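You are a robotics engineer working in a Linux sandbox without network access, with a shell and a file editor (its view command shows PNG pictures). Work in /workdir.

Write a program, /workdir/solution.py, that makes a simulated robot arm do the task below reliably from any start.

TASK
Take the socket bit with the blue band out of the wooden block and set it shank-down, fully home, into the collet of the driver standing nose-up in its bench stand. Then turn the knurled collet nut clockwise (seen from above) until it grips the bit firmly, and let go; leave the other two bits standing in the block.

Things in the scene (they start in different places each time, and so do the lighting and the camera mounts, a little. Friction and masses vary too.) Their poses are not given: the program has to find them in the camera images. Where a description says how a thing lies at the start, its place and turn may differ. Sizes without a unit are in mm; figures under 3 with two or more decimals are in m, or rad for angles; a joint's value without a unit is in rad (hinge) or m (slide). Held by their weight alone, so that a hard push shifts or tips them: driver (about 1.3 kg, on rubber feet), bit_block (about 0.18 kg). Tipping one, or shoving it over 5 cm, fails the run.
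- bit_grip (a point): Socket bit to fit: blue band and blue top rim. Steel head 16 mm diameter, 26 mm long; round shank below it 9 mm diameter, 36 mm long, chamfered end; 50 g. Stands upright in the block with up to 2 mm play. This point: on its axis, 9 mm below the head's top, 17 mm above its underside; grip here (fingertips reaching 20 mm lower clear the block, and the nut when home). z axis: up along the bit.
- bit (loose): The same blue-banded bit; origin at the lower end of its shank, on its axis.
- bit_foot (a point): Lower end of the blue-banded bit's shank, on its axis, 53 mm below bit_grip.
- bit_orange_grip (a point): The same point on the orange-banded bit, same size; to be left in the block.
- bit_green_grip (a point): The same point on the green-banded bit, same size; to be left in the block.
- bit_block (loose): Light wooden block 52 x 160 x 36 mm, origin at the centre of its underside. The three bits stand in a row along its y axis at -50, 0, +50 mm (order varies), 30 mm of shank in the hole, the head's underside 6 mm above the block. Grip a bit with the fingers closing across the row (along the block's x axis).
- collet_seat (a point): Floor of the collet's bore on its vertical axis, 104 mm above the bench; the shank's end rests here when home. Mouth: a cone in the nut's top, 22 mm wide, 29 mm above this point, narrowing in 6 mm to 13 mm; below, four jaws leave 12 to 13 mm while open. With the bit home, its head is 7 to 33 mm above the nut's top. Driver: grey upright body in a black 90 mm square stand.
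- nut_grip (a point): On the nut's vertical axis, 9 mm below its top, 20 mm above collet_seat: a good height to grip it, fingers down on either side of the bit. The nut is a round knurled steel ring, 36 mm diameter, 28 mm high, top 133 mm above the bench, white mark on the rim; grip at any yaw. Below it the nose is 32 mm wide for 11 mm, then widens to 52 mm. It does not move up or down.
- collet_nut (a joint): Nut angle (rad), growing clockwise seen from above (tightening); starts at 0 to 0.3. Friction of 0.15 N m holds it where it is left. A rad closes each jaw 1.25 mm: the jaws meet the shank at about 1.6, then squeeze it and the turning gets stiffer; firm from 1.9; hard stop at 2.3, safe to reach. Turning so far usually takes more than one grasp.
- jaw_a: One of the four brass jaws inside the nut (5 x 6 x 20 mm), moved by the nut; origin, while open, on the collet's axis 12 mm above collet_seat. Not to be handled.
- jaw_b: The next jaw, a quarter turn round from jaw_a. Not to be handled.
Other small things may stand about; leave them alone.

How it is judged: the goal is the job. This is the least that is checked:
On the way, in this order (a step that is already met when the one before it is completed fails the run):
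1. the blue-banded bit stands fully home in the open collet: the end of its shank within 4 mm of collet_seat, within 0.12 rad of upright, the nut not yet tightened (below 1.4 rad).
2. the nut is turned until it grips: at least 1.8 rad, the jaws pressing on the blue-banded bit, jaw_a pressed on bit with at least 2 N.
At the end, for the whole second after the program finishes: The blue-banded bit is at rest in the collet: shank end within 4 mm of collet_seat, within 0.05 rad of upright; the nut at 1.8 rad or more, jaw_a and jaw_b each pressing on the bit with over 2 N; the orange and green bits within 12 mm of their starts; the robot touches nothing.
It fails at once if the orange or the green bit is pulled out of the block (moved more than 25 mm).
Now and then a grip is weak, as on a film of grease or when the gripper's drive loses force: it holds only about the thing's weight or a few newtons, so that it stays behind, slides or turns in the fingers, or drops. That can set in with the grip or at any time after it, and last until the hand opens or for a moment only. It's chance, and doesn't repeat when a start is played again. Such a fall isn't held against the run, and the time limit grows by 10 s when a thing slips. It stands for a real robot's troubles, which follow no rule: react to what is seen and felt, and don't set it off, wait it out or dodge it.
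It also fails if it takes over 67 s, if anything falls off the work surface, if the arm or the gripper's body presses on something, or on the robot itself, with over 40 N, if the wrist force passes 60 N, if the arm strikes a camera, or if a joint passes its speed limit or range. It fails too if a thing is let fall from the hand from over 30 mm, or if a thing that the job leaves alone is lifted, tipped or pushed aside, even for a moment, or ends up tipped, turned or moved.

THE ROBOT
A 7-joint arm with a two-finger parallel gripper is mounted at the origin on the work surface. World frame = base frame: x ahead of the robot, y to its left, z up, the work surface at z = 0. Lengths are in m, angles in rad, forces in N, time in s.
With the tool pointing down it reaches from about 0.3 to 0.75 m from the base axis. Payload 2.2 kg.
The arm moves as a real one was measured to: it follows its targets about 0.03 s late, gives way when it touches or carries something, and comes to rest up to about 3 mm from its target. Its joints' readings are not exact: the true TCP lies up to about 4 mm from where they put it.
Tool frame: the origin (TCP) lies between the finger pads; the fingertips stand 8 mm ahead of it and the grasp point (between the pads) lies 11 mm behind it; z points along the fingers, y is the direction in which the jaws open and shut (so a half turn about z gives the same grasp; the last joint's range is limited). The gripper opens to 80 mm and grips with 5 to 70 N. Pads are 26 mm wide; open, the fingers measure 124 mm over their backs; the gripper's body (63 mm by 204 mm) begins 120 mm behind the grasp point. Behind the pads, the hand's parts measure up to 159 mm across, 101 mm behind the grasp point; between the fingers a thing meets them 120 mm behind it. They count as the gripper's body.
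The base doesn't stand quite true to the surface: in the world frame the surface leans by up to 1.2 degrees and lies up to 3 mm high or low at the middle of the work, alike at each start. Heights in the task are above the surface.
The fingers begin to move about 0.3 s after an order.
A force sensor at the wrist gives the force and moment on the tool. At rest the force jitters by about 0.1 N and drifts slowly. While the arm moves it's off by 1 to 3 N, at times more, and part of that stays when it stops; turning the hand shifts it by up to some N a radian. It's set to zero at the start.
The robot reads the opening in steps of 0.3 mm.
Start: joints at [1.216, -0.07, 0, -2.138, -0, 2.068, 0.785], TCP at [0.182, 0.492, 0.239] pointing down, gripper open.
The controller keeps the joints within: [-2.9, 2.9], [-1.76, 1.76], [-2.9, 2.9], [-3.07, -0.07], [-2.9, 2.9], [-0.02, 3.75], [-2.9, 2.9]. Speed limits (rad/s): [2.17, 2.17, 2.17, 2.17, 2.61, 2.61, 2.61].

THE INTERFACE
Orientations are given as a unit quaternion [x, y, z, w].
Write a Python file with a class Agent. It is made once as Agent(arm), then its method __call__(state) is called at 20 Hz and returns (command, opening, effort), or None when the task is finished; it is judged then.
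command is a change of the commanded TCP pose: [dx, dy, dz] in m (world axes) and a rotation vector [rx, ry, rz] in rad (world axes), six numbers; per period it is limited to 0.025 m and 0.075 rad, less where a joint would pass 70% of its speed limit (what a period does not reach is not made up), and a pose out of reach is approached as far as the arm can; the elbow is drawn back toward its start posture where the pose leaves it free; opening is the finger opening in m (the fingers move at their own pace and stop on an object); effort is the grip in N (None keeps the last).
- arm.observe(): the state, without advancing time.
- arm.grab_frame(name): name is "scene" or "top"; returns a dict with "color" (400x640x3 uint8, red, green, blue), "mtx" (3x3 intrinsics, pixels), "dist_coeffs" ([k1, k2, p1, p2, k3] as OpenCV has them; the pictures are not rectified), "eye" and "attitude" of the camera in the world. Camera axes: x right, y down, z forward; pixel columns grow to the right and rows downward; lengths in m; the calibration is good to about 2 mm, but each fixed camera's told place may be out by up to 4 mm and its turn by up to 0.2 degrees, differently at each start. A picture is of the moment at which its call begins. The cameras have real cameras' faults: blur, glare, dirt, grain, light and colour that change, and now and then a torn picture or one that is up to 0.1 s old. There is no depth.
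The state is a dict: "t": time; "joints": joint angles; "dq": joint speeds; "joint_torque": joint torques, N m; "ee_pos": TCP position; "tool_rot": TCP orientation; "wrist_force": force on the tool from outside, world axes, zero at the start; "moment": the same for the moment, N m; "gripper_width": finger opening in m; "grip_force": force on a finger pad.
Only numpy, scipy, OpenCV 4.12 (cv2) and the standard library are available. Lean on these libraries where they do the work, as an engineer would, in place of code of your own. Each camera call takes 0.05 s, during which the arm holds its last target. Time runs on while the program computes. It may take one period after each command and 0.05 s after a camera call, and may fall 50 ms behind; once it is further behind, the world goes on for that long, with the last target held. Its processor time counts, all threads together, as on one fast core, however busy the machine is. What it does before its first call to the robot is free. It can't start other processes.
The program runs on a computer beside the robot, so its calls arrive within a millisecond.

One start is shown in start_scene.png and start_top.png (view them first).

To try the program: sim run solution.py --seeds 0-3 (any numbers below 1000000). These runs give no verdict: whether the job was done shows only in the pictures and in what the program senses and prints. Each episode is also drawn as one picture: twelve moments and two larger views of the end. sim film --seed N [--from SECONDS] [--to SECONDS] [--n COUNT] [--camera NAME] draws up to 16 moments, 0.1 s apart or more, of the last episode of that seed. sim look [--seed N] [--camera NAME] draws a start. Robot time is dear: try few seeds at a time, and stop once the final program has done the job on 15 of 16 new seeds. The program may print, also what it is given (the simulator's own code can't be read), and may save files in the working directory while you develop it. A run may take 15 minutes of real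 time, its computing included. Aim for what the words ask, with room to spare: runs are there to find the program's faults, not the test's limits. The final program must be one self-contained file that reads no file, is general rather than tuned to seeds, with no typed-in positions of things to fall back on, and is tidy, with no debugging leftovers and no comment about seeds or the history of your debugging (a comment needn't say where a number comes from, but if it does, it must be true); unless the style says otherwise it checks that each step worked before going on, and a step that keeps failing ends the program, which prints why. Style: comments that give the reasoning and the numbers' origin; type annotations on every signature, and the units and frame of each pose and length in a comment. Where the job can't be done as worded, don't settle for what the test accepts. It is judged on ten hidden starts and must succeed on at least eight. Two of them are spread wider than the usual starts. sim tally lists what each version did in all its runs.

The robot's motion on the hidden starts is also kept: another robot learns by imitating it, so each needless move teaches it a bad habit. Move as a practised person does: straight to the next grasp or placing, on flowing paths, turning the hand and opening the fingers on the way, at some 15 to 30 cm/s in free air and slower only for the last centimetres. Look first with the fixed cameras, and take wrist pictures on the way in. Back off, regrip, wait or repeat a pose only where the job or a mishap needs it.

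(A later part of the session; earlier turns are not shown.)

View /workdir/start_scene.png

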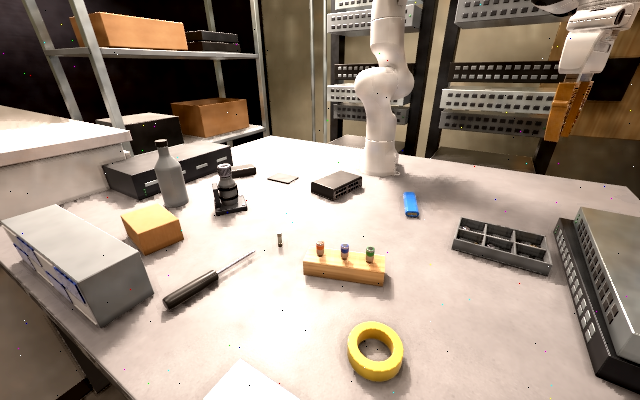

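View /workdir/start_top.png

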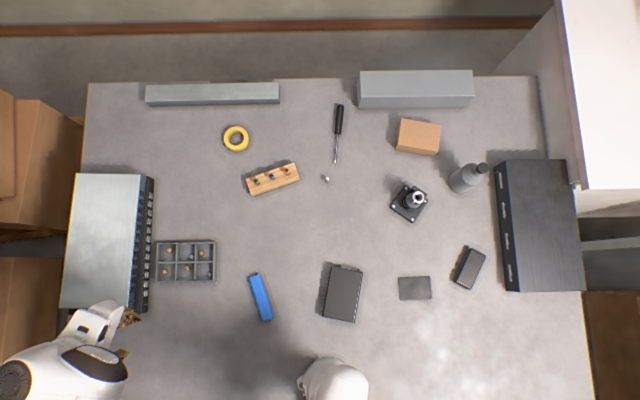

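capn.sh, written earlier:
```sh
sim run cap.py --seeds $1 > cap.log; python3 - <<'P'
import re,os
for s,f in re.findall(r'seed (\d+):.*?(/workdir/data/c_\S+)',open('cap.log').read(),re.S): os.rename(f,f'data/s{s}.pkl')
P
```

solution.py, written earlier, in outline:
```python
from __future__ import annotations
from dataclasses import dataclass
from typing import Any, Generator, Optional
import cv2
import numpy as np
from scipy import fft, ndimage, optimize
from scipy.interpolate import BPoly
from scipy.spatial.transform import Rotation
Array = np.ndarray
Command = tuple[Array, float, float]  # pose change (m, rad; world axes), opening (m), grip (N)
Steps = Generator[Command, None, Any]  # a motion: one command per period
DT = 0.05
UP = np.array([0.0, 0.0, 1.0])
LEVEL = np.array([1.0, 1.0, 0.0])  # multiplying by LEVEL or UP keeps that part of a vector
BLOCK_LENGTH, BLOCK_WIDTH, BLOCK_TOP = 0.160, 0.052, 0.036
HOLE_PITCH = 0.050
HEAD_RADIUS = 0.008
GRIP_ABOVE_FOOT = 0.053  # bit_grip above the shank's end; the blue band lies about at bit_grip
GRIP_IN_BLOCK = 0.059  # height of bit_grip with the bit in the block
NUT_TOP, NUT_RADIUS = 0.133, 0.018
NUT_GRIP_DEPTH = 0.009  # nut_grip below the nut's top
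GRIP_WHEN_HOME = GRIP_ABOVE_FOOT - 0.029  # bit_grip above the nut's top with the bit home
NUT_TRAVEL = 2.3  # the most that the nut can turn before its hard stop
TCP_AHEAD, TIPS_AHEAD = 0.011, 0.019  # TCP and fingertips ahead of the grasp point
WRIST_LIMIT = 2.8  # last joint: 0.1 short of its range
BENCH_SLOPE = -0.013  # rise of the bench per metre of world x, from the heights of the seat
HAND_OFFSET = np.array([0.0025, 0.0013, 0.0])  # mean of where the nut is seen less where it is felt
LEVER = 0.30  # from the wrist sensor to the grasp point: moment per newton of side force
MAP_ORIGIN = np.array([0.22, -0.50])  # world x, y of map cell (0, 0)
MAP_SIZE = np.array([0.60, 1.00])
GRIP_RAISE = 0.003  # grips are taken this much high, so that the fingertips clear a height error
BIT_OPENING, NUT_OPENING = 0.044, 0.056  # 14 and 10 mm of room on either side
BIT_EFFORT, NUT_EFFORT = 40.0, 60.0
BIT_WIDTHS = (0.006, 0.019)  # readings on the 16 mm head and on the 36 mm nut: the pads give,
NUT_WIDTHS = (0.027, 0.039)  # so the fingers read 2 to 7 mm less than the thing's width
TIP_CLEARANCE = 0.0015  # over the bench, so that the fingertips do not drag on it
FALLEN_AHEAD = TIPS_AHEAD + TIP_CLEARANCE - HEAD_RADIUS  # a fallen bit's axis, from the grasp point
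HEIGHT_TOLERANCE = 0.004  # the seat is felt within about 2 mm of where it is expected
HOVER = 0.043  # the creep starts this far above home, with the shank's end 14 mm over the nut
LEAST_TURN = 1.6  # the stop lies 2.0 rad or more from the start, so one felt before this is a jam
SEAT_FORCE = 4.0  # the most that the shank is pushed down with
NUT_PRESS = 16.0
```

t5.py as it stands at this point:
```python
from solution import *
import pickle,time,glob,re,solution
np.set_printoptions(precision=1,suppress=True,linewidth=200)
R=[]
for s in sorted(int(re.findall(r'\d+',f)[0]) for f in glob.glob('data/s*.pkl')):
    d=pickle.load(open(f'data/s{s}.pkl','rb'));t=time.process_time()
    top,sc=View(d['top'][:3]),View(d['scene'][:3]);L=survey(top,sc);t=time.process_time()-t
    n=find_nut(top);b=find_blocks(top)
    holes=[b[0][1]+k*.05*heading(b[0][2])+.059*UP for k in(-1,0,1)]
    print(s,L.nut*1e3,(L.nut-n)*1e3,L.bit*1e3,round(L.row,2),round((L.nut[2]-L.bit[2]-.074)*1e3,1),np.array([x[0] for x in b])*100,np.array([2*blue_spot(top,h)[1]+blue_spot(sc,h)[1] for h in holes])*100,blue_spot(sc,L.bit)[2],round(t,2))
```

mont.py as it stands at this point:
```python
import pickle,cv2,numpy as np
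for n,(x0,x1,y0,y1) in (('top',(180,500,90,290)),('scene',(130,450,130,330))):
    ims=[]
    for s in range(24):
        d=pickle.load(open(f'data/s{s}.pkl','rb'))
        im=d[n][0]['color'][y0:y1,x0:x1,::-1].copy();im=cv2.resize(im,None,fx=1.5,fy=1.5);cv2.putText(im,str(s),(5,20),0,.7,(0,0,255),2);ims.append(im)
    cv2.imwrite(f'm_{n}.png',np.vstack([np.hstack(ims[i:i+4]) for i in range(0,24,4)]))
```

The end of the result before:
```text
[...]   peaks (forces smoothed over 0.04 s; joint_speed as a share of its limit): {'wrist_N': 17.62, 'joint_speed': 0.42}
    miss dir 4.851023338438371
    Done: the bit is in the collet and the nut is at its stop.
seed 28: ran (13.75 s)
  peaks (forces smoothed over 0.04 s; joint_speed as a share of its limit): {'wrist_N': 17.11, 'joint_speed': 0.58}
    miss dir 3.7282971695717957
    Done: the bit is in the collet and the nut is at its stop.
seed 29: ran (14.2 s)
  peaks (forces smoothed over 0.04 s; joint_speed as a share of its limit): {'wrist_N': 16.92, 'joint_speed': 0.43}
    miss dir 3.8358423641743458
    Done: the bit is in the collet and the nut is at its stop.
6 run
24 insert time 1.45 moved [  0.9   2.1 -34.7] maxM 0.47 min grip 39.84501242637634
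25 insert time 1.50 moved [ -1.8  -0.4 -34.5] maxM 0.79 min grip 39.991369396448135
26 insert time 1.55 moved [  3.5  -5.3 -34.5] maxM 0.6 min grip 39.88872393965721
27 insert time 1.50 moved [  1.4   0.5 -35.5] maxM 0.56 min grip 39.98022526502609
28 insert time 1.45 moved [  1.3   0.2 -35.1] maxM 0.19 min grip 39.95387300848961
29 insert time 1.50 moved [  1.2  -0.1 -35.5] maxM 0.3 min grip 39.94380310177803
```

```bash
cd /workdir; sed -i 's/range(5)/range(3)/' cap.py; bash capn.sh 100-131; cat > t6.py <<'E'
from solution import *
import pickle,glob,re
np.set_printoptions(precision=1,suppress=True,linewidth=200)
ims=[]
for s in sorted(int(re.findall(r'\d+',f)[0]) for f in glob.glob('data/s*.pkl')):
    d=pickle.load(open(f'data/s{s}.pkl','rb'))
    top,sc=View(d['top'][:3]),View(d['scene'][:3])
    try: L=find_layout(top,sc)
    except Failure as e: print(s,e);continue
    b=find_blocks(top);holes=[b[0][1]+k*.05*heading(b[0][2])+.059*UP for k in(-1,0,1)]
    print(s,L.nut*1e3,L.bit*1e3,L.shift[:2]*1e3,round(L.row,2),np.array([x[0] for x in b[:2]])*100,np.array([2*blue_spot(top,h)[1]+blue_spot(sc,h)[1] for h in holes])*100,stands_at(sc,L.bit),stands_at(sc,L.nut+.024*UP))
    if s==4: print('bottle',[ (z,top.at_height(np.array([490,168.]),z)[:2]*1e3,sc.at_height(np.array([160,144.7]),z)[:2]*1e3) for z in(.16,.18,.2,.22)])
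    if s>=100:
        for c in(L.nut,L.bit+.005*UP):
            uv=top.project(c-L.shift);u=np.round(uv).astype(int);h=12
            im=cv2.resize(top.image[u[1]-h:u[1]+h,u[0]-h:u[0]+h,::-1].astype(np.uint8),None,fx=8,fy=8,interpolation=cv2.INTER_CUBIC)
            cv2.circle(im,tuple(np.round((uv-u+h+.5)*8-.5).astype(int)),2,(0,0,255),-1);ims.append(im)
cv2.imwrite('o0.png',np.vstack([np.hstack(ims[i:i+8]) for i in range(0,len(ims)//8*8,8)]))
E
python3 t6.py
```

View /workdir/o0.png

```bash
cd /workdir; sed -n '1,75p;215,420p' solution.py
```

```bash
cd /workdir; sed -n '420,$p' solution.py; awk 'length>110' solution.py | wc -l; wc -l solution.py
```

```text
0 [ 451.2 -127.   133.9] [660.9 211.9  57.2] [-3.1 -1.4] 1.75 [85.7 55.3] [-22.6 -63.7  91.9] True False
1 [ 605.8 -167.1  131.9] [570.7  34.6  58.4] [ 3.5 -2.6] 1.57 [84.5 58.7] [107.9 -40.8 -64.4] True False
2 [ 599.3 -120.1  132. ] [557.7 138.9  58.5] [-0.4  1.2] 0.7 [87.3 56.5] [-42.9  91.6 -99.7] True False
3 [ 425.8 -124.   134.2] [461.9  34.   59.8] [0.1 1.3] 1.22 [89.6 60.8] [ 59.1 -60.7 -88. ] True False
4 [ 645.8 -277.4  131.4] [657.3 250.   57.2] [-0.3  0.9] 1.22 [89.1 59.1] [-93.2  55.2 -53.3] True False
bottle [(0.16, array([ 613.9, -468.7]), array([ 524.9, -610.1])), (0.18, array([ 609.1, -460.1]), array([ 568.6, -528.7])), (0.2, array([ 604.2, -451.5]), array([ 612.2, -447.2])), (0.22, array([ 599.3, -442.9]), array([ 655.9, -365.8]))]
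5 [457.5 -16.  133.8] [447.8 121.2  59.9] [ 0.3 -0.5] 0.87 [85.5 60.3] [111.9 -63.3 -31.6] True False
6 [ 418.4 -149.6  134.3] [535.1 258.   58.8] [1.6 1. ] 1.48 [88.4 62.2] [-38.8  53.9 -76.9] True False
7 [ 443.4 -134.4  134. ] [611.4 141.7  57.9] [-0.1  0.6] 1.83 [85.5 58.2] [104.6 -55.6 -77.5] True False
8 [511.9 -77.9 133.1] [561.1  58.3  58.5] [1.5 1. ] 1.31 [89.1 52.9] [113.1 -46.2 -94.5] True False
9 [ 609.6 -256.9  131.8] [505.4 203.4  59.2] [-1.   0.9] 2.01 [80.2 64.3] [-22.7 -33.6 143.1] True False
10 [ 627.1 -307.7  131.6] [536.   97.9  58.8] [0.5 1.7] 1.83 [88.3 59.1] [111.1 -41.3 -88.8] True False
11 [ 431.2 -215.4  134.2] [504.7 315.2  59.1] [ 0.2 -0.1] 0.96 [71.8 70.6] [  0.6 -51.7  98.9] True False
12 [512.4  -0.8 133.1] [527.3 143.2  58.9] [0.8 0.1] 1.31 [88.3 57. ] [ 58.2 -91.2 -38.3] True False
13 [597.   -8.5 132. ] [506.7 293.3  59.1] [-1.   0.1] 1.31 [86.  67.7] [ -9.8  84.5 -49.5] True False
14 [ 660.9 -207.2  131.2] [628.1 189.2  57.6] [ 1.3 -1.3] 2.27 [83.9 56.3] [120.6 -29.4 -61.3] True False
15 [673.9 -52.8 131. ] [429.6 145.5  60.2] [ 1.1 -1.3] 1.57 [86.4 57.6] [131.7 -32.4 -54.9] True False
16 [ 657.9 -125.6  131.2] [654.6  34.9  57.4] [1.8 3. ] 1.48 [85.  59.5] [ 95.7 -88.6 -33.5] True False
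17 [ 589.3 -169.8  132.1] [408.1 173.8  60.5] [ 2.2 -2.5] 1.75 [88.5 56.6] [-79.8 -33.4  98.2] True False
18 [ 412.6 -247.7  134.4] [631.5  68.4  57.6] [1.1 0.8] 1.31 [86.5 62.9] [107.6 -35.2 -77.9] True False
19 [ 600.7 -184.3  131.9] [537.4 153.6  58.8] [-0.8 -0.4] 1.13 [88.7 57.3] [-77.9 -46.   92.2] True False
20 [ 454.3 -290.1  133.9] [623.8 113.8  57.7] [0.8 0.7] 1.92 [85.8 54.9] [-41.8 -78.6 165.1] True False
21 [ 455.1 -116.8  133.8] [649.9 228.6  57.3] [-2.9 -2.8] 1.13 [86.3 54.9] [-23.  -64.3  96.8] True False
22 [ 445.6 -173.4  134. ] [632.1 315.6  57.5] [-0.8  1.6] 1.83 [78.6 60.6] [-41.7 -24.6  83.4] True False
23 [ 547.3 -188.6  132.6] [652.9 230.9  57.3] [-1.2  2.8] 0.87 [88.  53.6] [-43.  -77.8 125.6] True False
100 [ 590.7 -141.3  132.1] [606.  257.7  57.9] [-0.7  4. ] 1.75 [84.7 56.5] [-68.  -36.8 111.7] True False
101 [ 585.3 -124.5  132.2] [513.4 303.9  59.1] [1.2 1.6] 1.83 [88.4 60.9] [-83.4 -41.2 182.1] True False
102 [ 451.8 -124.4  133.9] [507.5 231.3  59.2] [-0.2 -2.4] 2.01 [88.5 60.5] [-68.9 -34.5 128.5] True False
103 [ 421.6 -325.5  134.3] [622.  198.6  57.7] [ 0.4 -4.8] 1.66 [85.4 56.1] [-46.2 -69.3  81.1] True False
104 [ 570.7 -228.8  132.4] [480.1 129.6  59.5] [1.7 0. ] 1.57 [88.5 54.7] [168.2 -75.5 -51.4] True False
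105 [598.7 -73.5 132. ] [467.7   9.3  59.7] [-1.7 -3.4] 1.31 [87.8 54.7] [ 97.5 -62.2 -42.5] True False
106 [ 565.2 -250.3  132.4] [642.1 200.1  57.4] [-2.2  1. ] 0.96 [88.2 69.8] [-83.5  86.1 -42.6] True False
107 [ 493.2 -180.8  133.4] [503.5 116.2  59.2] [1.4 2.1] 2.18 [88.6 55. ] [ 97.9 -45.6 -77.9] True False
108 [ 683.9 -166.2  130.9] [604.3 219.4  57.9] [-0.6  1.9] 1.75 [85.8 51.6] [-17.7  97.9 -66.9] True False
109 [453.6 -68.9 133.9] [661.7  93.5  57.2] [-0.   3.9] 1.22 [83.7 61.6] [-31.2 -44.5  86.9] True False
110 [ 695.1 -120.4  130.8] [525.8 190.7  59. ] [4.  1.5] 1.57 [86.3 58.8] [-69.9 -40.7  83.3] True False
111 [ 544.8 -145.3  132.7] [580.8  57.8  58.2] [-0.4  3.5] 1.75 [87.4 58.8] [-85.4 102.7 -45.8] True False
112 [449.8 -95.8 133.9] [537.4 234.4  58.8] [ 0.5 -2.8] 1.48 [88.8 58.9] [-27.3 -73.   99.9] True False
113 [ 522.7 -252.3  133. ] [460.8 194.9  59.7] [-0.6  0.8] 1.22 [86.8 58.5] [-60.5 110.7 -26.4] True False
114 [ 611.2 -240.2  131.8] [542.8 124.6  58.7] [-0.9  2.9] 1.48 [86.5 54.1] [127.2 -70.8 -35.2] True False
115 [ 625.1 -115.8  131.7] [429.3 109.1  60.2] [ 1.3 -2.3] 1.83 [87.9 55.9] [102.8 -25.   -7.6] True False
116 [ 510.8 -167.8  133.1] [482.5 125.1  59.5] [0.7 0.4] 1.4 [72.2 61.1] [-43.7  -9.  110.8] True False
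117 [ 569.4 -217.4  132.4] [506.9 236.4  59.2] [ 0.6 -1.7] 1.4 [87.4 61.8] [-40.3 -79.6 114.7] True False
118 [490.3  21.4 133.4] [648.1 120.1  57.4] [1.3 0.1] 1.57 [85.2 58.3] [-69.2 -31.7  76.8] True False
119 [ 504.8 -130.7  133.2] [603.2 -23.2  57.9] [0. 0.] 0.96 [78.4 59. ] [ 85.  -31.3 -29. ] False False
120 [ 601.9 -257.2  131.9] [572.1 244.8  58.3] [0.1 2.6] 1.31 [87.4 55.6] [105.3 -48.2 -76.8] True False
121 [ 552.9 -248.3  132.6] [605.2 109.7  57.9] [-0.1  3.4] 1.66 [86.9 56.6] [-32.   96.3 -60.2] True False
122 [ 522.5 -321.9  133. ] [633.1  34.6  57.6] [2.5 0.9] 1.22 [85.9 58.7] [ 87.6 -51.  -12.1] True False
123 [ 440.4 -267.5  134. ] [513.5 170.5  59.1] [-0.8 -1.3] 0.96 [88.2 61.8] [-46.  -81.7  79.9] True False
124 [ 681.4 -238.8  130.9] [486.8 185.1  59.5] [-2.3  2.2] 1.57 [88.9 56.6] [ 56.6 -81.3 -47.9] True False
125 [ 606.1 -134.2  131.9] [542.6  60.7  58.7] [ 1.1 -0.3] 2.01 [82.  61.4] [107.1   3.6 -33.5] True False
126 [ 521.7 -120.4  133. ] [506.4  93.7  59.2] [-1.   2.6] 2.01 [87.3 60.4] [-64.   97.2 -28. ] True False
127 [ 483.  -182.   133.5] [537.2 127.8  58.8] [-0.3 -0.8] 1.92 [89.1 55.6] [-41.4  87.4 -70.5] True False
128 [ 590.1 -122.6  132.1] [508.  352.4  59.2] [-0.1  0.7] 1.75 [87.3 55.1] [-36.5 -85.7  73.1] True True
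129 [ 539.3 -267.7  132.8] [497.9 256.6  59.3] [ 1.8 -1.7] 1.66 [87.4 56. ] [-41.8 -68.3 114.6] True False
130 [ 444. -256.  134.] [528.  245.3  58.9] [-0.9 -0.8] 1.4 [88.7 56. ] [-32.7 -73.7  55.6] True False
131 [ 473.1 -181.   133.6] [496.1 176.1  59.3] [2.9 1.6] 1.48 [88.4 55.2] [-40.3 -90.8  96.1] True False
```

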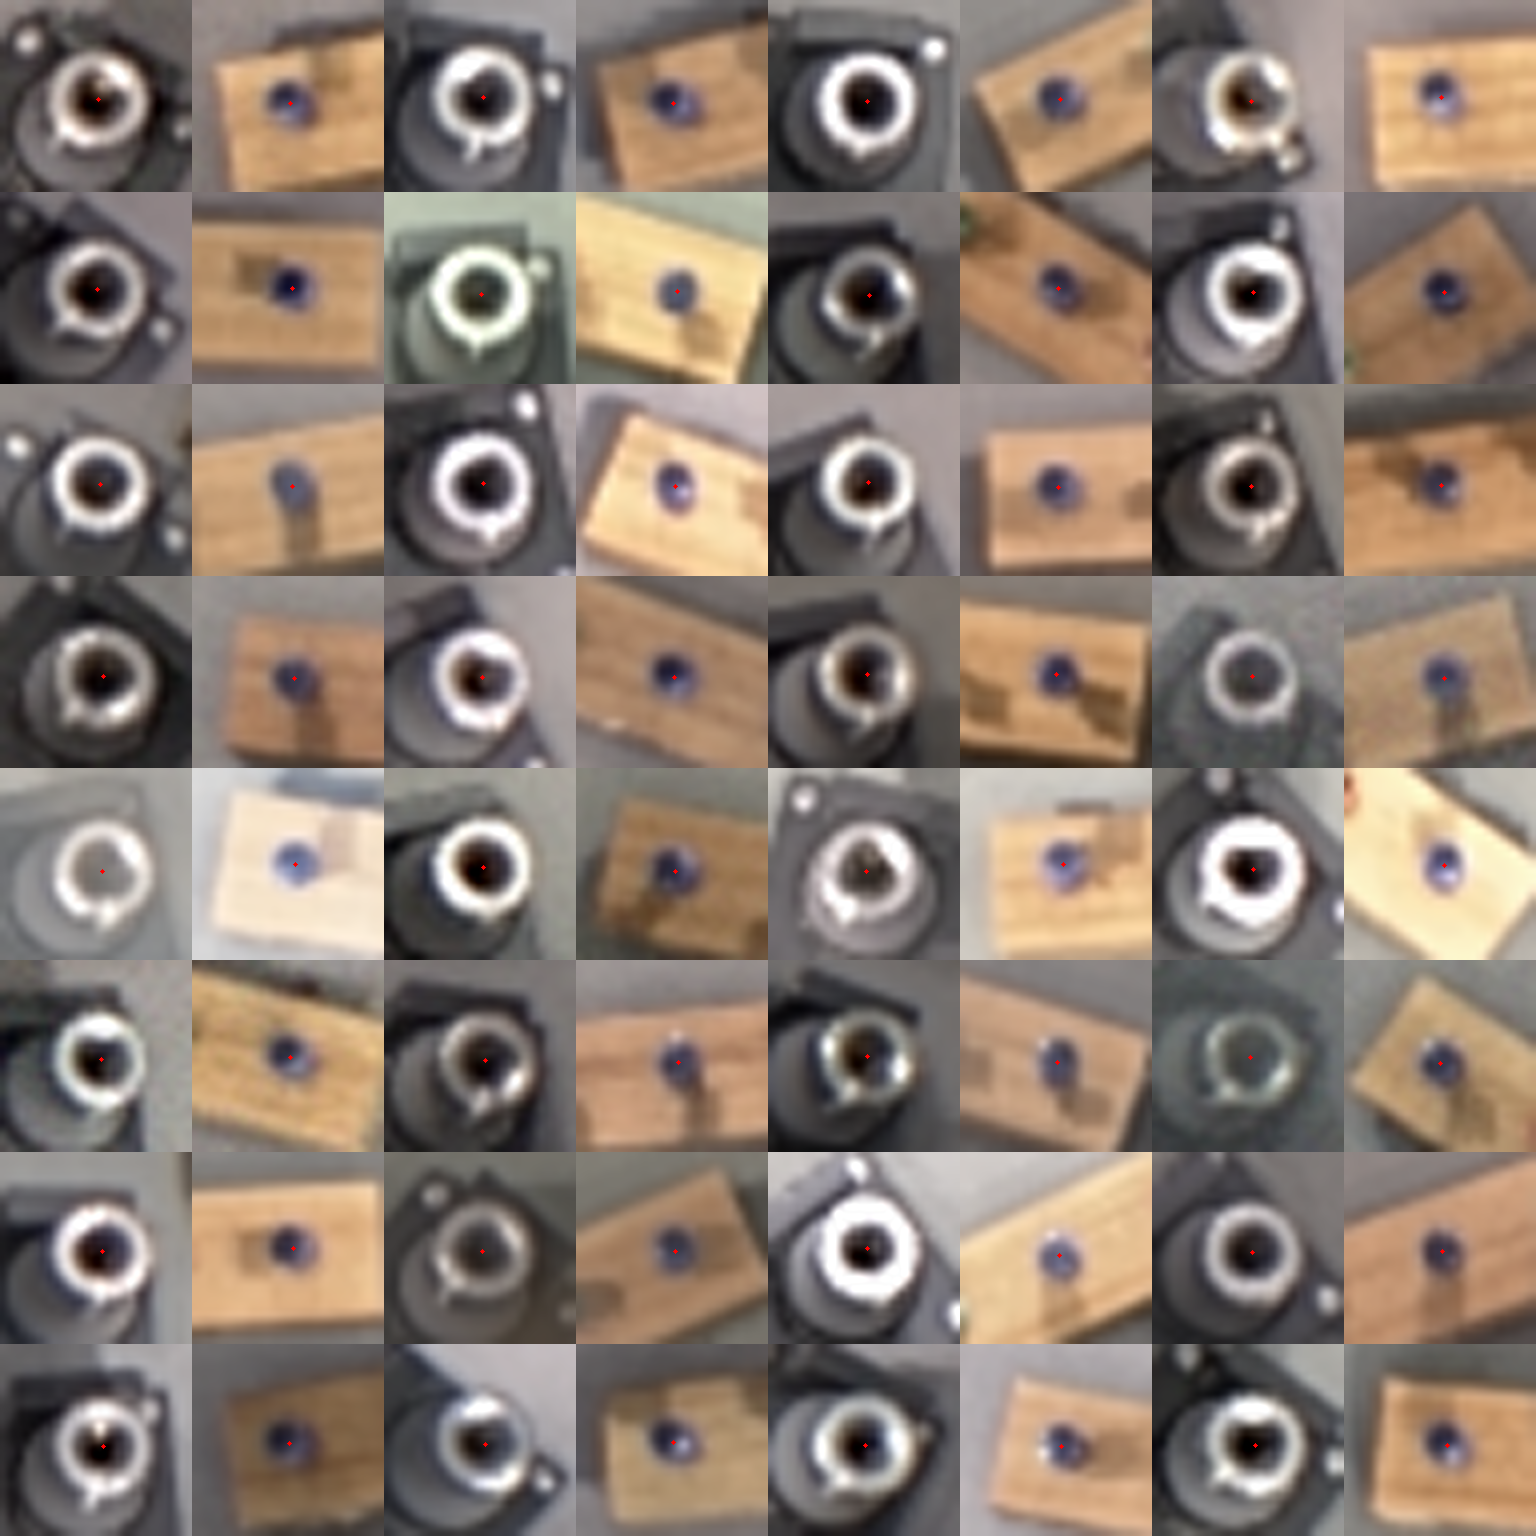

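```text
"""Fit the blue-banded socket bit into the driver's collet and tighten the nut.

The two fixed cameras find the bit and the nut to a few millimetres; the wrist sensor does the
rest: it steers the shank down the collet's cone and tells when the nut is at its stop.

Unless a comment says otherwise, points are in the world frame, lengths in m, angles in rad,
forces in N, moments in N m, times in s, and pixels are (column, row). The hand's position is
always that of its grasp point, between the pads.
"""
from __future__ import annotations

from dataclasses import dataclass
from typing import Any, Generator, Optional

import cv2
import numpy as np
from scipy import fft, ndimage, optimize
from scipy.interpolate import BPoly
from scipy.spatial.transform import Rotation

Array = np.ndarray
Command = tuple[Array, float, float]  # pose change (m, rad; world axes), opening (m), grip (N)
Steps = Generator[Command, None, Any]  # a motion: one command per period

DT = 0.05
UP = np.array([0.0, 0.0, 1.0])
LEVEL = np.array([1.0, 1.0, 0.0])  # multiplying by LEVEL or UP keeps that part of a vector

# Sizes from the task description; heights are above the bench.
BLOCK_LENGTH, BLOCK_WIDTH, BLOCK_TOP = 0.160, 0.052, 0.036
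HOLE_PITCH = 0.050
HEAD_RADIUS = 0.008
GRIP_ABOVE_FOOT = 0.053  # bit_grip above the shank's end; the blue band lies about at bit_grip
GRIP_IN_BLOCK = 0.059  # height of bit_grip with the bit in the block
NUT_TOP, NUT_RADIUS = 0.133, 0.018
NUT_GRIP_DEPTH = 0.009  # nut_grip below the nut's top
GRIP_WHEN_HOME = GRIP_ABOVE_FOOT - 0.029  # bit_grip above the nut's top with the bit home
NUT_TRAVEL = 2.3  # the most that the nut can turn before its hard stop
TCP_AHEAD, TIPS_AHEAD = 0.011, 0.019  # TCP and fingertips ahead of the grasp point
WRIST_LIMIT = 2.8  # last joint: 0.1 short of its range

# The cell, measured by touch over some twenty fittings.
BENCH_SLOPE = -0.013  # rise of the bench per metre of world x, from the heights of the seat
HAND_OFFSET = np.array([0.0025, 0.0013, 0.0])  # mean of where the nut is seen less where it is felt
LEVER = 0.30  # from the wrist sensor to the grasp point: moment per newton of side force

# The part of the bench that is searched, as a map: the arm's reach ahead of it, with a margin.
MAP_ORIGIN = np.array([0.22, -0.50])  # world x, y of map cell (0, 0)
MAP_SIZE = np.array([0.60, 1.00])

GRIP_RAISE = 0.003  # grips are taken this much high, so that the fingertips clear a height error
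BIT_OPENING, NUT_OPENING = 0.044, 0.056  # 14 and 10 mm of room on either side
BIT_EFFORT, NUT_EFFORT = 40.0, 60.0
BIT_WIDTHS = (0.006, 0.019)  # readings on the 16 mm head and on the 36 mm nut: the pads give,
NUT_WIDTHS = (0.027, 0.039)  # so the fingers read 2 to 7 mm less than the thing's width
TIP_CLEARANCE = 0.0015  # over the bench, so that the fingertips do not drag on it
FALLEN_AHEAD = TIPS_AHEAD + TIP_CLEARANCE - HEAD_RADIUS  # a fallen bit's axis, from the grasp point
HEIGHT_TOLERANCE = 0.004  # the seat is felt within about 2 mm of where it is expected
HOVER = 0.043  # the creep starts this far above home, with the shank's end 14 mm over the nut
LEAST_TURN = 1.6  # the stop lies 2.0 rad or more from the start, so one felt before this is a jam
SEAT_FORCE = 4.0  # the most that the shank is pushed down with
# The stand alone spins on the bench at about 0.3 N m, which the nut reaches before its stop.
# Pressing on the nut about doubles the stand's 13 N of weight, and so its hold.
NUT_PRESS = 16.0

CRUISE, CREEP = 0.27, 0.035  # m/s in free air and where a touch is expected
SPEED_UP, SLOW_DOWN = 0.7, 0.45  # m/s^2; harder braking makes the arm overshoot
TRIES = 4  # for each step


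class Failure(Exception):
    """A step that cannot be done; the message says why."""


# ---------------------------------------------------------------------------------- seeing


def find_blocks(top: View) -> list[tuple[float, Array, float]]:
    """Likely places of the block, as (match, centre on the bench, direction of its length)."""
    cell = 0.005
    wood = top.plan(cv2.GaussianBlur(top.warmth, (0, 0), 0.8), BLOCK_TOP, cell)
    x, y = grid(0.105, cell)
    half = len(x) // 2
    shape = [fft.next_fast_len(n + 2 * half, real=True) for n in wood.shape]
    spectra = fft.rfft2(np.stack([wood, wood ** 2]), shape)

    def mean_under(mask: Array, spectrum: Array) -> Array:
        full = fft.irfft2(spectrum * fft.rfft2((mask / mask.sum()).astype(np.float32), shape), shape)
        return full[..., half:half + wood.shape[0], half:half + wood.shape[1]]

    # Correlation of the map with a warm rectangle in a grey frame, for each direction.
    angles, scores = np.radians(np.arange(0.0, 180.0, 5.0)), []
    for angle in angles:
        along = np.abs(x * np.cos(angle) + y * np.sin(angle)) - BLOCK_LENGTH / 2
        across = np.abs(y * np.cos(angle) - x * np.sin(angle)) - BLOCK_WIDTH / 2
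        outside = np.maximum(along, across) - 0.003  # colour bleeds a pixel past the edges
        inner = mean_under(outside < 0, spectra)
        frame = mean_under((outside >= 0) & (outside < 0.017), spectra)
        mean, square = (inner + frame) / 2
        scores.append((inner[0] - frame[0]) / 2 / np.sqrt(np.maximum(square - mean ** 2, 0) + 0.03 ** 2))
    scores = np.array(scores)
    return [(value, np.append(MAP_ORIGIN + index * cell, 0.0), angles[scores[:, index[1], index[0]].argmax()])
            for value, index in peaks(scores.max(axis=0), 3, 12)]


def blue_spot(view: View, point: Array, reach: float = 0.017) -> tuple[Array, float, bool]:
    """The blue patch within `reach` of a world point: (pixel, peak blueness, is a band)."""
    radius = reach * view.scale(point)
    offsets = np.stack(grid(np.ceil(radius), 1.0), axis=-1).reshape(-1, 2)
    offsets = offsets[np.linalg.norm(offsets, axis=1) <= radius]
    pixels = np.round(view.project(point)) + offsets
    values = interpolate(view.blueness, pixels)
    peak, ground = np.sort(values)[-6:].mean(), np.percentile(values, 40)
    weights = np.clip((values - ground) / (peak - ground + 1e-6) - 0.35, 1e-9, 0.45)
    pixel = weights @ pixels / weights.sum()
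    # The band is 16 mm wide: blue further than 13 mm from the centre belongs to something else.
    stray = np.linalg.norm(pixels - pixel, axis=1) > 0.013 * view.scale(point)
    return pixel, float(peak), bool(peak > 0.1 and weights[stray].sum() < 0.08 * weights.sum())


def triangulate(sightings: list[tuple[View, Array]], height: float) -> Array:
    """World point at z = height that is nearest to the rays through the given pixels."""
    normal, right = np.zeros((3, 3)), np.zeros(3)
    for view, pixel in sightings:
        direction = view.ray(pixel)
        across = np.eye(3) - np.outer(direction, direction)
        normal, right = normal + across, right + across @ (view.eye - height * UP)
    return np.append(np.linalg.solve(normal[:2, :2], right[:2]), height)


def find_layout(top: View, scene: View) -> Layout:
    """Find the nut and the blue bit in the block."""
    candidates = []
    for match, centre, row in find_blocks(top):
        holes = [centre + k * HOLE_PITCH * heading(row) + GRIP_IN_BLOCK * UP for k in (-1, 0, 1)]
        # The top camera counts double: from the side, something blue may lie behind another bit.
        blue = [2 * blue_spot(top, hole)[1] + blue_spot(scene, hole)[1] for hole in holes]
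        second, first = np.argsort(blue)[1:]
        if match > 0.5 and blue[first] > 0.1 and blue[first] - blue[second] > 0.2:
            candidates.append((match + 0.5 * min(blue[first], 0.6), holes[first], row))
    if not candidates:
        raise Failure("no block with a blue bit is to be seen")
    _, hole, row = max(candidates, key=lambda candidate: candidate[0])

    # From above it is the rim that shows, some 5 mm higher than the band.
    height = bench_height(hole) + GRIP_IN_BLOCK
    pixel = blue_spot(top, top.at_height(blue_spot(top, hole)[0], height))[0]
    bit = top.at_height(pixel, height + 0.005) - 0.005 * UP
    nut = find_nut(top)
    nut = top.at_height(top.project(nut), bench_height(nut) + NUT_TOP)

    # The second camera averages out part of the top camera's mounting error. That error is much
    # the same all over the bench, so the nut gets the same correction. What remains of it along
    # the pads shifts the bit in the hand just as it shifts the hand over the nut, and cancels.
    pixel, _, seen = blue_spot(scene, scene.at_height(blue_spot(scene, bit)[0], height), 0.019)
    shift = triangulate([(top, top.project(bit)), (scene, pixel)], height) - bit if seen else np.zeros(3)
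    return Layout(bit + shift, float(row), nut + shift, shift, top)


def stands_at(scene: View, grip: Array) -> bool:
    """Whether the blue band shows at a world point.

    The cameras disagree by up to 8 mm, and a loose bit may lean 7 mm more to either side.
    """
    pixel, _, seen = blue_spot(scene, scene.at_height(blue_spot(scene, grip)[0], grip[2]), 0.019)
    aside, higher = np.abs(pixel - scene.project(grip)) / scene.scale(grip)
    return seen and bool(aside < 0.016 and higher < 0.010)


def find_fallen(top: View, layout: Layout) -> tuple[Array, float]:
    """A bit that lies on the bench, as (bit_grip, direction of its shank from world x).

    The picture is compared with that of the start, so the arm must stand where it did then.
    """
    cell = 0.0025
    new_blue = np.minimum(top.blueness, top.blueness - cv2.dilate(layout.top.blueness, np.ones((3, 3))))
    blueness, index = peaks(top.plan(cv2.blur(new_blue, (3, 3)), HEAD_RADIUS, cell), 1, 1)[0]
    if blueness < 0.05:
        raise Failure("the bit has fallen and is not to be seen")
    grip = np.append(MAP_ORIGIN + index * cell, HEAD_RADIUS)
    grip = top.at_height(blue_spot(top, grip, 0.013)[0], bench_height(grip) + HEAD_RADIUS)

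    # The rest of the bit is a streak of changed pixels that leads away from the band.
    angles = np.radians(np.arange(0.0, 360.0, 3.0))
    streaks = grip + heading(angles)[:, None] * np.linspace(0.012, GRIP_ABOVE_FOOT - 0.003, 14)[:, None]
    change = cv2.log(top.grey + 10.0) - cv2.log(layout.top.grey + 10.0)
    change = np.abs(change - cv2.blur(change, (31, 31)))  # less the slow change of the light
    score = np.sqrt(top.sample(cv2.GaussianBlur(change, (0, 0), 0.8), streaks)).mean(axis=1)
    return grip + layout.shift, float(angles[ndimage.gaussian_filter1d(score, 1.5, mode="wrap").argmax()])


# ---------------------------------------------------------------------------------- moving


def orientation(yaw: float, pitch: float) -> Rotation:
    """Tool orientation in the world.

    At pitch 0 the fingers point down and the tool's x axis lies at `yaw` from world x. Pitch
    turns the tool about the line in which the fingers close; at pi/2 its x axis points down.
    """
    return Rotation.from_euler("xyz", [np.pi, pitch, yaw])


def azimuth(point: Array) -> float:
    """Direction of a world point from the arm's base, from world x."""
    return float(np.arctan2(point[1], point[0]))


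def yaw_for_wrist(point: Array, wrist: float) -> float:
    """Yaw at which the last joint stands at `wrist`, the fingers pointing down at a world point.

    As in the start posture, the tool's x axis points away from the base at a joint angle of pi/4.
    """
    return azimuth(point) + np.pi / 4 - wrist


def bezier(*points: Array) -> Array:
    """A smooth path (world points) from the first control point to the last."""
    return BPoly(np.array(points)[:, None], [0, 1])(np.linspace(0, 1, 60))


def periods(seconds: float) -> range:
    """The control periods in a span of time."""
    return range(round(seconds / DT))


class Hand:
    """Turns wanted poses of the grasp point into the arm's commands, and reads its senses."""

    def __init__(self, state: dict[str, Any]) -> None:
        self.state = state
        # What is commanded: grasp point, orientation (see `orientation`), opening and grip.
        self.aim = self.position
        self.yaw, self.pitch = azimuth(self.axes[:, 0]), 0.0
        self.opening, self.effort = self.width, BIT_EFFORT

    @property
    def axes(self) -> Array:
        """Measured tool axes in the world, as columns."""
        return Rotation.from_quat(self.state["tool_rot"]).as_matrix()

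    @property
    def position(self) -> Array:
        """Measured grasp point, in the world as the cameras see it."""
        return self.state["ee_pos"] - TCP_AHEAD * self.axes[:, 2] + HAND_OFFSET

    @property
    def width(self) -> float:
        """Measured finger opening."""
        return float(self.state["gripper_width"])

    @property
    def wrist(self) -> float:
        """Angle of the last joint; it grows as the hand turns clockwise seen from above."""
        return float(self.state["joints"][6])

    @property
    def load(self) -> Array:
        """[force x, y, z, moment z] on the fingers in world axes, with the sensor's offset.

        With the fingers down, the side forces are taken from the moments: over a turn of the
        nut the force readings drift by up to 10 N, those from the moments by about 1 N.
        """
        force, moment = self.state["wrist_force"], self.state["moment"]
        side = force[:2] if self.pitch else np.array([-moment[1], moment[0]]) / LEVER
        return np.array([*side, force[2], moment[2]])

    @property
    def empty(self) -> bool:
        """Whether the fingers have closed further than the bit's head allows."""
        return self.width < BIT_WIDTHS[0]

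    def holds(self, widths: tuple[float, float]) -> bool:
        """Whether the fingers press firmly on something of the expected width."""
        return widths[0] < self.width < widths[1] and self.state["grip_force"] > 0.6 * self.effort

    def step(self, shift: Array | float = 0.0, yaw: float = 0.0, pitch: float = 0.0) -> Command:
        """The command that changes the wanted pose by `shift` (world axes), `yaw` and `pitch`."""
        before = orientation(self.yaw, self.pitch)
        self.aim, self.yaw, self.pitch = self.aim + shift, self.yaw + yaw, self.pitch + pitch
        after = orientation(self.yaw, self.pitch)
```

```text
        after = orientation(self.yaw, self.pitch)
        tcp_shift = shift + after.apply(TCP_AHEAD * UP) - before.apply(TCP_AHEAD * UP)
        return np.concatenate([tcp_shift, (after * before.inv()).as_rotvec()]), self.opening, self.effort

    def glide(self, path: Array, yaw: Optional[float] = None, pitch: Optional[float] = None,
              end_speed: float = 0.0, then_close: bool = False) -> Steps:
        """Follow a path (world points) from the present aim, turning to yaw and pitch on the way."""
        path = np.vstack([self.aim, path])
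        marks = np.append(0.0, np.cumsum(np.linalg.norm(np.diff(path, axis=0), axis=1)))
        start = np.array([self.yaw, self.pitch])
        goal = np.array([self.yaw if yaw is None else yaw, self.pitch if pitch is None else pitch])
        # A radian counts as 0.4 m of way, which keeps the hand's turning below 1.2 rad/s.
        length = max(marks[-1], 0.4 * np.linalg.norm(goal - start))
        done = speed = 0.0
        while done < length:
            left = length - done
            braking = min(np.sqrt(2 * SLOW_DOWN * left + end_speed ** 2), 5.0 * left + max(end_speed, 0.015))
            speed = min(CRUISE, speed + SPEED_UP * DT, braking)
            done = min(length, done + speed * DT)
            if then_close and left < 0.008:  # the last 8 mm take about the fingers' 0.3 s of delay
                self.opening = 0.0
            point = np.array([np.interp(done / length * marks[-1], marks, axis) for axis in path.T])
            share = min(1.0, done / (0.85 * length))  # the turn is over before the last stretch
            angles = goal + (start - goal) * (1 - share ** 2 * (3 - 2 * share))
            yield self.step(point - self.aim, *(angles - [self.yaw, self.pitch]))

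    def release(self, clear: float) -> Steps:
        """Hold still until the opening fingers are `clear` apart."""
        for _ in periods(2.0):
            if self.width > clear:
                return
            yield self.step()
        raise Failure("the fingers do not open")

    def feel_down(self, target: Array) -> Steps:
        """Creep down onto a world point, and up to 5 mm past it, until something stops the hand.

        Side forces steer the hand, so that a shank follows the collet's cone.
        """
        # The sensor's offset changes with every move, so it is taken anew while creeping. The
        # same quarter second takes out the arm's sideways error.
        samples = []
        for _ in periods(0.25):
            yield self.step(0.25 * (target - self.position) * LEVEL - CREEP * DT * UP)
            samples.append(self.load)
        zero, heights, steered = np.mean(samples[2:], axis=0), [], np.zeros(3)
        for _ in periods(5.0):
            load = self.load - zero
            heights.append(self.position[2])
            # A halt short of the target may be the cone, where the steering needs time to work.
            early = heights[-1] > target[2] + HEIGHT_TOLERANCE
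            patience = 12 if early else 3  # periods
            halted = len(heights) > patience and heights[-1 - patience] - heights[-1] < 0.0004
            if (halted and load[2] > SEAT_FORCE / 2) or self.empty or heights[-1] < target[2] - 0.005:
                break
            steer = give_way(load) if np.hypot(*load[:2]) > 0.5 else 0.0  # below that it is noise
            steered = steered + steer
            # The cone leaves the shank at the bore's edge, where the jaws' tops make a ledge
            # that gives no side force: while held up, keep on the way that the cone pointed.
            if early and load[2] > SEAT_FORCE / 3 and np.linalg.norm(steered) > 0.0005:
                steer = steer + 0.0003 * steered / np.linalg.norm(steered)
            yield self.step(steer - np.clip(1 - load[2] / SEAT_FORCE, -0.5, 1.0) * CREEP * DT * UP)
        # Take the pressure off, or the hand would spring down when the fingers open.
        yield self.step((self.position - self.aim) * UP)

    def feels_wall(self) -> Steps:
        """Ease up 2 mm and move up to 7 mm along the closing line; returns whether it is blocked."""
        yield from self.glide(self.aim + 0.002 * UP)
        for _ in periods(0.15):
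            yield self.step()
        start, zero, closing, blocked = self.aim, self.load, self.axes[:, 1] * LEVEL, False
        while not blocked and np.linalg.norm(self.aim - start) < 0.007:
            yield self.step(0.0005 * closing)
            blocked = (zero - self.load)[:3] @ closing > 1.5
        yield from self.glide(start)
        return bool(blocked)


def give_way(load: Array) -> Array:
    """A period's level step (world axes) that relieves a side force.

    The arm's stiffness is 1 to 2 N/mm, so this takes out about a third of the force each time.
    It matters: some 4.5 N at the nut would start to tip the driver.
    """
    return np.clip(0.00025 * load[:3] * LEVEL, -0.001, 0.001)


# ---------------------------------------------------------------------------------- the job


class Agent:
    """Runs the job as a generator that yields one command per period."""

    def __init__(self, arm: Any) -> None:
        self.arm = arm
        self.hand = Hand(arm.observe())
        self.parked = self.hand.aim, self.hand.yaw  # the start pose: it hides nothing from above
        self.steps = self.job()

    def __call__(self, state: dict[str, Any]) -> Optional[Command]:
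        self.hand.state = state
        try:
            return next(self.steps, None)
        except Failure as failure:
            print(f"Stopped: {failure}.")
            return None

    def job(self) -> Steps:
        """The whole task."""
        layout = self.survey()
        yield from self.fit_bit(layout)
        yield from self.tighten(layout)
        yield from self.hand.glide(self.hand.aim + 0.075 * UP)  # fingertips 15 mm over the bit
        if not stands_at(self.look("scene"), layout.nut + GRIP_WHEN_HOME * UP):
            raise Failure("the nut is tight, but the blue bit is not to be seen in the collet")
        print("Done: the bit is in the collet and the nut is at its stop.")

    def look(self, name: str) -> View:
        """A picture from one camera; the arm stands still for it."""
        return View([self.arm.grab_frame(name) for _ in range(3)])

    def survey(self) -> Layout:
        """Find the things, with new pictures if glare or a bad frame hides one."""
        for _ in range(TRIES - 1):
            try:
                return find_layout(self.look("top"), self.look("scene"))
            except Failure as failure:
                print(f"Looking again: {failure}.")
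        return find_layout(self.look("top"), self.look("scene"))

    def fit_bit(self, layout: Layout) -> Steps:
        """Bring the bit home in the collet and let go of it; after a slip, find it and go on."""
        hand, in_block = self.hand, True
        for _ in range(TRIES):
            if in_block:
                home = (yield from self.pick(layout)) and (yield from self.place(layout))
            else:
                home = yield from self.fetch_fallen(layout)
            hand.opening = NUT_OPENING
            if not hand.empty:
                yield from hand.release(0.042)
            if home and not hand.pitch:
                return
            if not home:
                print("The bit has slipped or did not feel home; looking for it.")
            # If the bit is in the collet, its axis is best known from where the hand let go of it.
            axis = layout.nut if hand.empty else hand.aim + FALLEN_AHEAD * hand.axes[:, 2]
            # Lift the fingertips over a standing bit's top, so that the scene camera sees it.
            yield from hand.glide(hand.aim + 0.045 * UP, pitch=0.0)
            scene = self.look("scene")
            if stands_at(scene, layout.nut + GRIP_WHEN_HOME * UP):
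                yield from hand.glide(axis * LEVEL + hand.aim * UP)
                return
            in_block = stands_at(scene, layout.bit)
        raise Failure("the bit keeps slipping out of the fingers")

    def pick(self, layout: Layout) -> Steps:
        """Grip the bit in the block; returns whether it is held."""
        hand, grip = self.hand, layout.bit + GRIP_RAISE * UP
        # Of the two grasps across the row, take the one that leaves the wrist room for the nut.
        best = yaw_for_wrist(grip, -0.9)
        yaw = best + (layout.row - best + np.pi / 2) % np.pi - np.pi / 2
        hand.opening = BIT_OPENING
        above = grip + 0.04 * UP  # from here, with the fingertips over the head, straight down
        midway = (hand.aim + grip) / 2 * LEVEL + hand.aim * UP
        swoop = bezier(hand.aim, midway, above + np.clip(hand.aim[2] - above[2], 0.0, 0.1) * UP, above)
        yield from hand.glide(np.vstack([swoop, grip]), yaw, then_close=True)
        return (yield from self.close_on_bit(grip))

    def close_on_bit(self, grip: Array) -> Steps:
        """Close the fingers with the hand at a world point; returns whether the bit is held."""
        hand = self.hand
        hand.opening = 0.0
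        for _ in periods(1.2):
            if hand.holds(BIT_WIDTHS) or hand.empty:
                break
            # Until the fingers come near the head, take out the arm's resting error.
            yield hand.step(0.25 * (grip - hand.position) if hand.width > 0.03 else 0.0)
        return hand.holds(BIT_WIDTHS)

    def place(self, layout: Layout) -> Steps:
        """Draw the bit out of the block and put it in the collet; returns whether it felt home."""
        hand = self.hand
        home = layout.nut + (GRIP_WHEN_HOME + GRIP_RAISE) * UP
        out = hand.aim + 0.036 * UP  # straight up until the 30 mm of shank are out of the hole
        path = bezier(out, out + 0.13 * UP, home + (HOVER + 0.05) * UP, home + HOVER * UP)
        yaw = np.clip(hand.yaw, yaw_for_wrist(home, WRIST_LIMIT - NUT_TRAVEL - 0.25), yaw_for_wrist(home, -2.6))
        return (yield from self.carry(path, yaw, 0.0)) and (yield from self.insert(home))

    def carry(self, path: Array, yaw: float, pitch: float) -> Steps:
        """Take the bit along a path (world points); returns whether it is still in the hand."""
        for command in self.hand.glide(path, yaw, pitch, end_speed=CREEP):
            yield command
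            if self.hand.empty:
                return False
        return True

    def insert(self, home: Array) -> Steps:
        """Lower the shank into the collet; returns whether it came to rest at the right height.

        `home` is the world point at which the hand should then be.
        """
        hand = self.hand
        # The cone catches the shank up to some 7 mm off. If it lands on the nut's top instead,
        # try 7 mm aside, first along the closing line, where the cameras' error does not cancel.
        closing = hand.axes[:, 1] * LEVEL
        across = np.cross(UP, closing)
        for a, b in ((0, 0), (1, 0), (-1, 0), (0, 1), (0, -1), (1, 1), (-1, 1), (-1, -1), (1, -1)):
            target = home + 0.007 * (a * closing + b * across)
            if a or b:
                print("The shank has missed the collet's mouth; trying beside it.")
                lift = hand.aim + 0.016 * UP
                yield from hand.glide(bezier(hand.aim, lift, target * LEVEL + lift * UP))
            yield from hand.feel_down(target)
            short = hand.position[2] - home[2]
            if hand.empty or abs(short) < HEIGHT_TOLERANCE:
                return not hand.empty
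            # The nut's top is 29 mm short. In between, the bit has slid in the fingers and may be
            # anywhere; but if the bore's wall is round the shank, it drops home when let go.
            if short < 0.025 and (yield from hand.feels_wall()):
                return False
        raise Failure("the shank does not find the collet's mouth")

    def fetch_fallen(self, layout: Layout) -> Steps:
        """Pick the bit off the bench and put it in the collet; returns whether it felt home.

        Taken from above, it lies across the fingers, so the hand goes to the collet sideways on.
        """
        hand = self.hand
        park, yaw = self.parked
        yield from hand.glide(bezier(hand.aim, hand.aim * LEVEL + park * UP, park), yaw)
        bit, shank = find_fallen(self.look("top"), layout)
        # At the nut's height the hand measures 159 by 63 mm.
        to_nut = Rotation.from_euler("z", -shank).apply(layout.nut - bit)
        if abs(to_nut[0]) < 0.034 + NUT_RADIUS and abs(to_nut[1]) < 0.082 + NUT_RADIUS:
            raise Failure("the bit has fallen too close to the driver to be picked up")

        # The tool's x axis is to point along the shank. The wrist falls 0.4 rad short of a half
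        # turn each way; the closing fingers swing the bit round by that much.
        middle = yaw_for_wrist(bit, 0.0)
        yaw = middle + np.clip((shank - middle + np.pi) % (2 * np.pi) - np.pi, -2.75, 2.75)
        hand.opening = 0.034  # narrower than usual: the bit often lies beside something
        on_bench = bit + (TIPS_AHEAD - HEAD_RADIUS) * UP
        above = on_bench + (BLOCK_TOP + 0.01) * UP
        yield from hand.glide(bezier(park, above * LEVEL + park * UP, above * LEVEL + park * UP, above), yaw,
                              end_speed=CREEP)
        yield from hand.feel_down(on_bench)
        if hand.position[2] > on_bench[2] + 0.006:
            raise Failure("something is in the way of the fingers beside the fallen bit")
        yield hand.step(TIP_CLEARANCE * UP)
        if not (yield from self.close_on_bit(hand.position + TIP_CLEARANCE * UP)):
            return False

        # The wrist goes to the block's side of the driver and a little toward the base: 2 rad
        # round from the driver's direction it is well within reach wherever that stands.
        yaw = azimuth(layout.nut) + 2.0
        home = layout.nut + GRIP_WHEN_HOME * UP + FALLEN_AHEAD * heading(yaw)
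        high = home + (HOVER + 0.02) * UP
        return ((yield from self.carry(hand.aim + 0.12 * UP, hand.yaw, 0.0))
                and (yield from self.carry(bezier(hand.aim, hand.aim * LEVEL + high * UP, high), yaw, 0.0))
                and (yield from self.carry(home + HOVER * UP, yaw, np.pi / 2))
                and (yield from self.insert(home)))

    def tighten(self, layout: Layout) -> Steps:
        """Turn the nut to its stop; one grasp does it unless the fingers slip."""
        hand, turned = self.hand, 0.0
        for _ in range(TRIES):
            # Leave the wrist room for what is left; after a slip that may be more than counted.
            room = min(NUT_TRAVEL + 0.2, NUT_TRAVEL - turned + 0.8)
            yaw = hand.yaw + max(0.0, hand.wrist + max(room, 0.8) - WRIST_LIMIT)
            grip = hand.aim * LEVEL + (layout.nut[2] - NUT_GRIP_DEPTH + GRIP_RAISE) * UP
            hand.effort = NUT_EFFORT
            yield from hand.glide(grip, yaw, then_close=True)
            angle, stopped = yield from self.turn_nut(turned)
            turned += angle
            if stopped and turned < LEAST_TURN:
                raise Failure(f"the nut jams after {turned:.2f} rad")
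            if stopped:
                return
            print("The nut is not at its stop yet; gripping it again.")
        raise Failure("the nut does not come to its stop")

    def turn_nut(self, before: float) -> Steps:
        """Grip the nut, turn it until it stops or slips, and let go.

        `before` is the angle turned in earlier grasps. Returns (angle turned, stop was felt).
        """
        hand = self.hand
        hand.opening = 0.0
        samples = [hand.load]
        for _ in periods(1.2):
            if hand.width > 0.048:  # not yet touching: this is the sensor's offset
                samples.append(hand.load)
            zero = np.mean(samples[-3:], axis=0)
            if hand.holds(NUT_WIDTHS):
                break
            yield hand.step(give_way(hand.load - zero))

        # Under an upward force the arm gives outward as well, by about 0.4 of what it gives up.
        relief = UP + 0.4 * heading(azimuth(hand.aim))
        slid_down = hand.position[2] - 0.003  # a weak grip cannot bear the press
        turned, rate, stopped, torques, orbit = 0.0, 0.0, False, [], np.zeros(3)
        while (hand.holds(NUT_WIDTHS) and hand.position[2] > slid_down
               and hand.wrist < WRIST_LIMIT and turned < NUT_TRAVEL + 0.25):
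            load = hand.load - zero
            torques.append(load[3])
            # The torque runs from 0.15 to about 0.33 N m and steps up by 0.2 or more at the stop.
            # Its reading drifts by up to 0.11 N m a radian, so the step is the sharper sign; the
            # level tells of a nut that was already at its stop when gripped.
            stepped = len(torques) > 7 and load[3] > np.median(torques[-7:-2]) + 0.14
            stopped = load[2] > NUT_PRESS / 2 and (
                (stepped and before + turned > LEAST_TURN) or load[3] > 0.38 + 0.15 * turned)
            if stopped:
                break
            rate = min(rate + 0.2, np.interp(before + turned, [1.6, 1.95], [1.1, 0.55]))  # rad/s
            turned += rate * DT
            # A nut that sits off the pads' middle makes the hand circle; `orbit` learns that step.
            orbit = Rotation.from_rotvec(-rate * DT * UP).apply(orbit) + 0.05 * give_way(load)
            press = np.clip(0.0002 * (load[2] - NUT_PRESS), -0.0015, 0.0015)
            yield hand.step(give_way(load) + orbit + press * relief, yaw=-rate * DT)

        hand.opening = NUT_OPENING
        for _ in periods(0.25):  # take the press off before the fingers begin to move
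            load = hand.load - zero
            yield hand.step(give_way(load) + 0.00025 * load[2] * relief)
        yield from hand.release(0.046)
        return turned, bool(stopped)
1
746 solution.py
```

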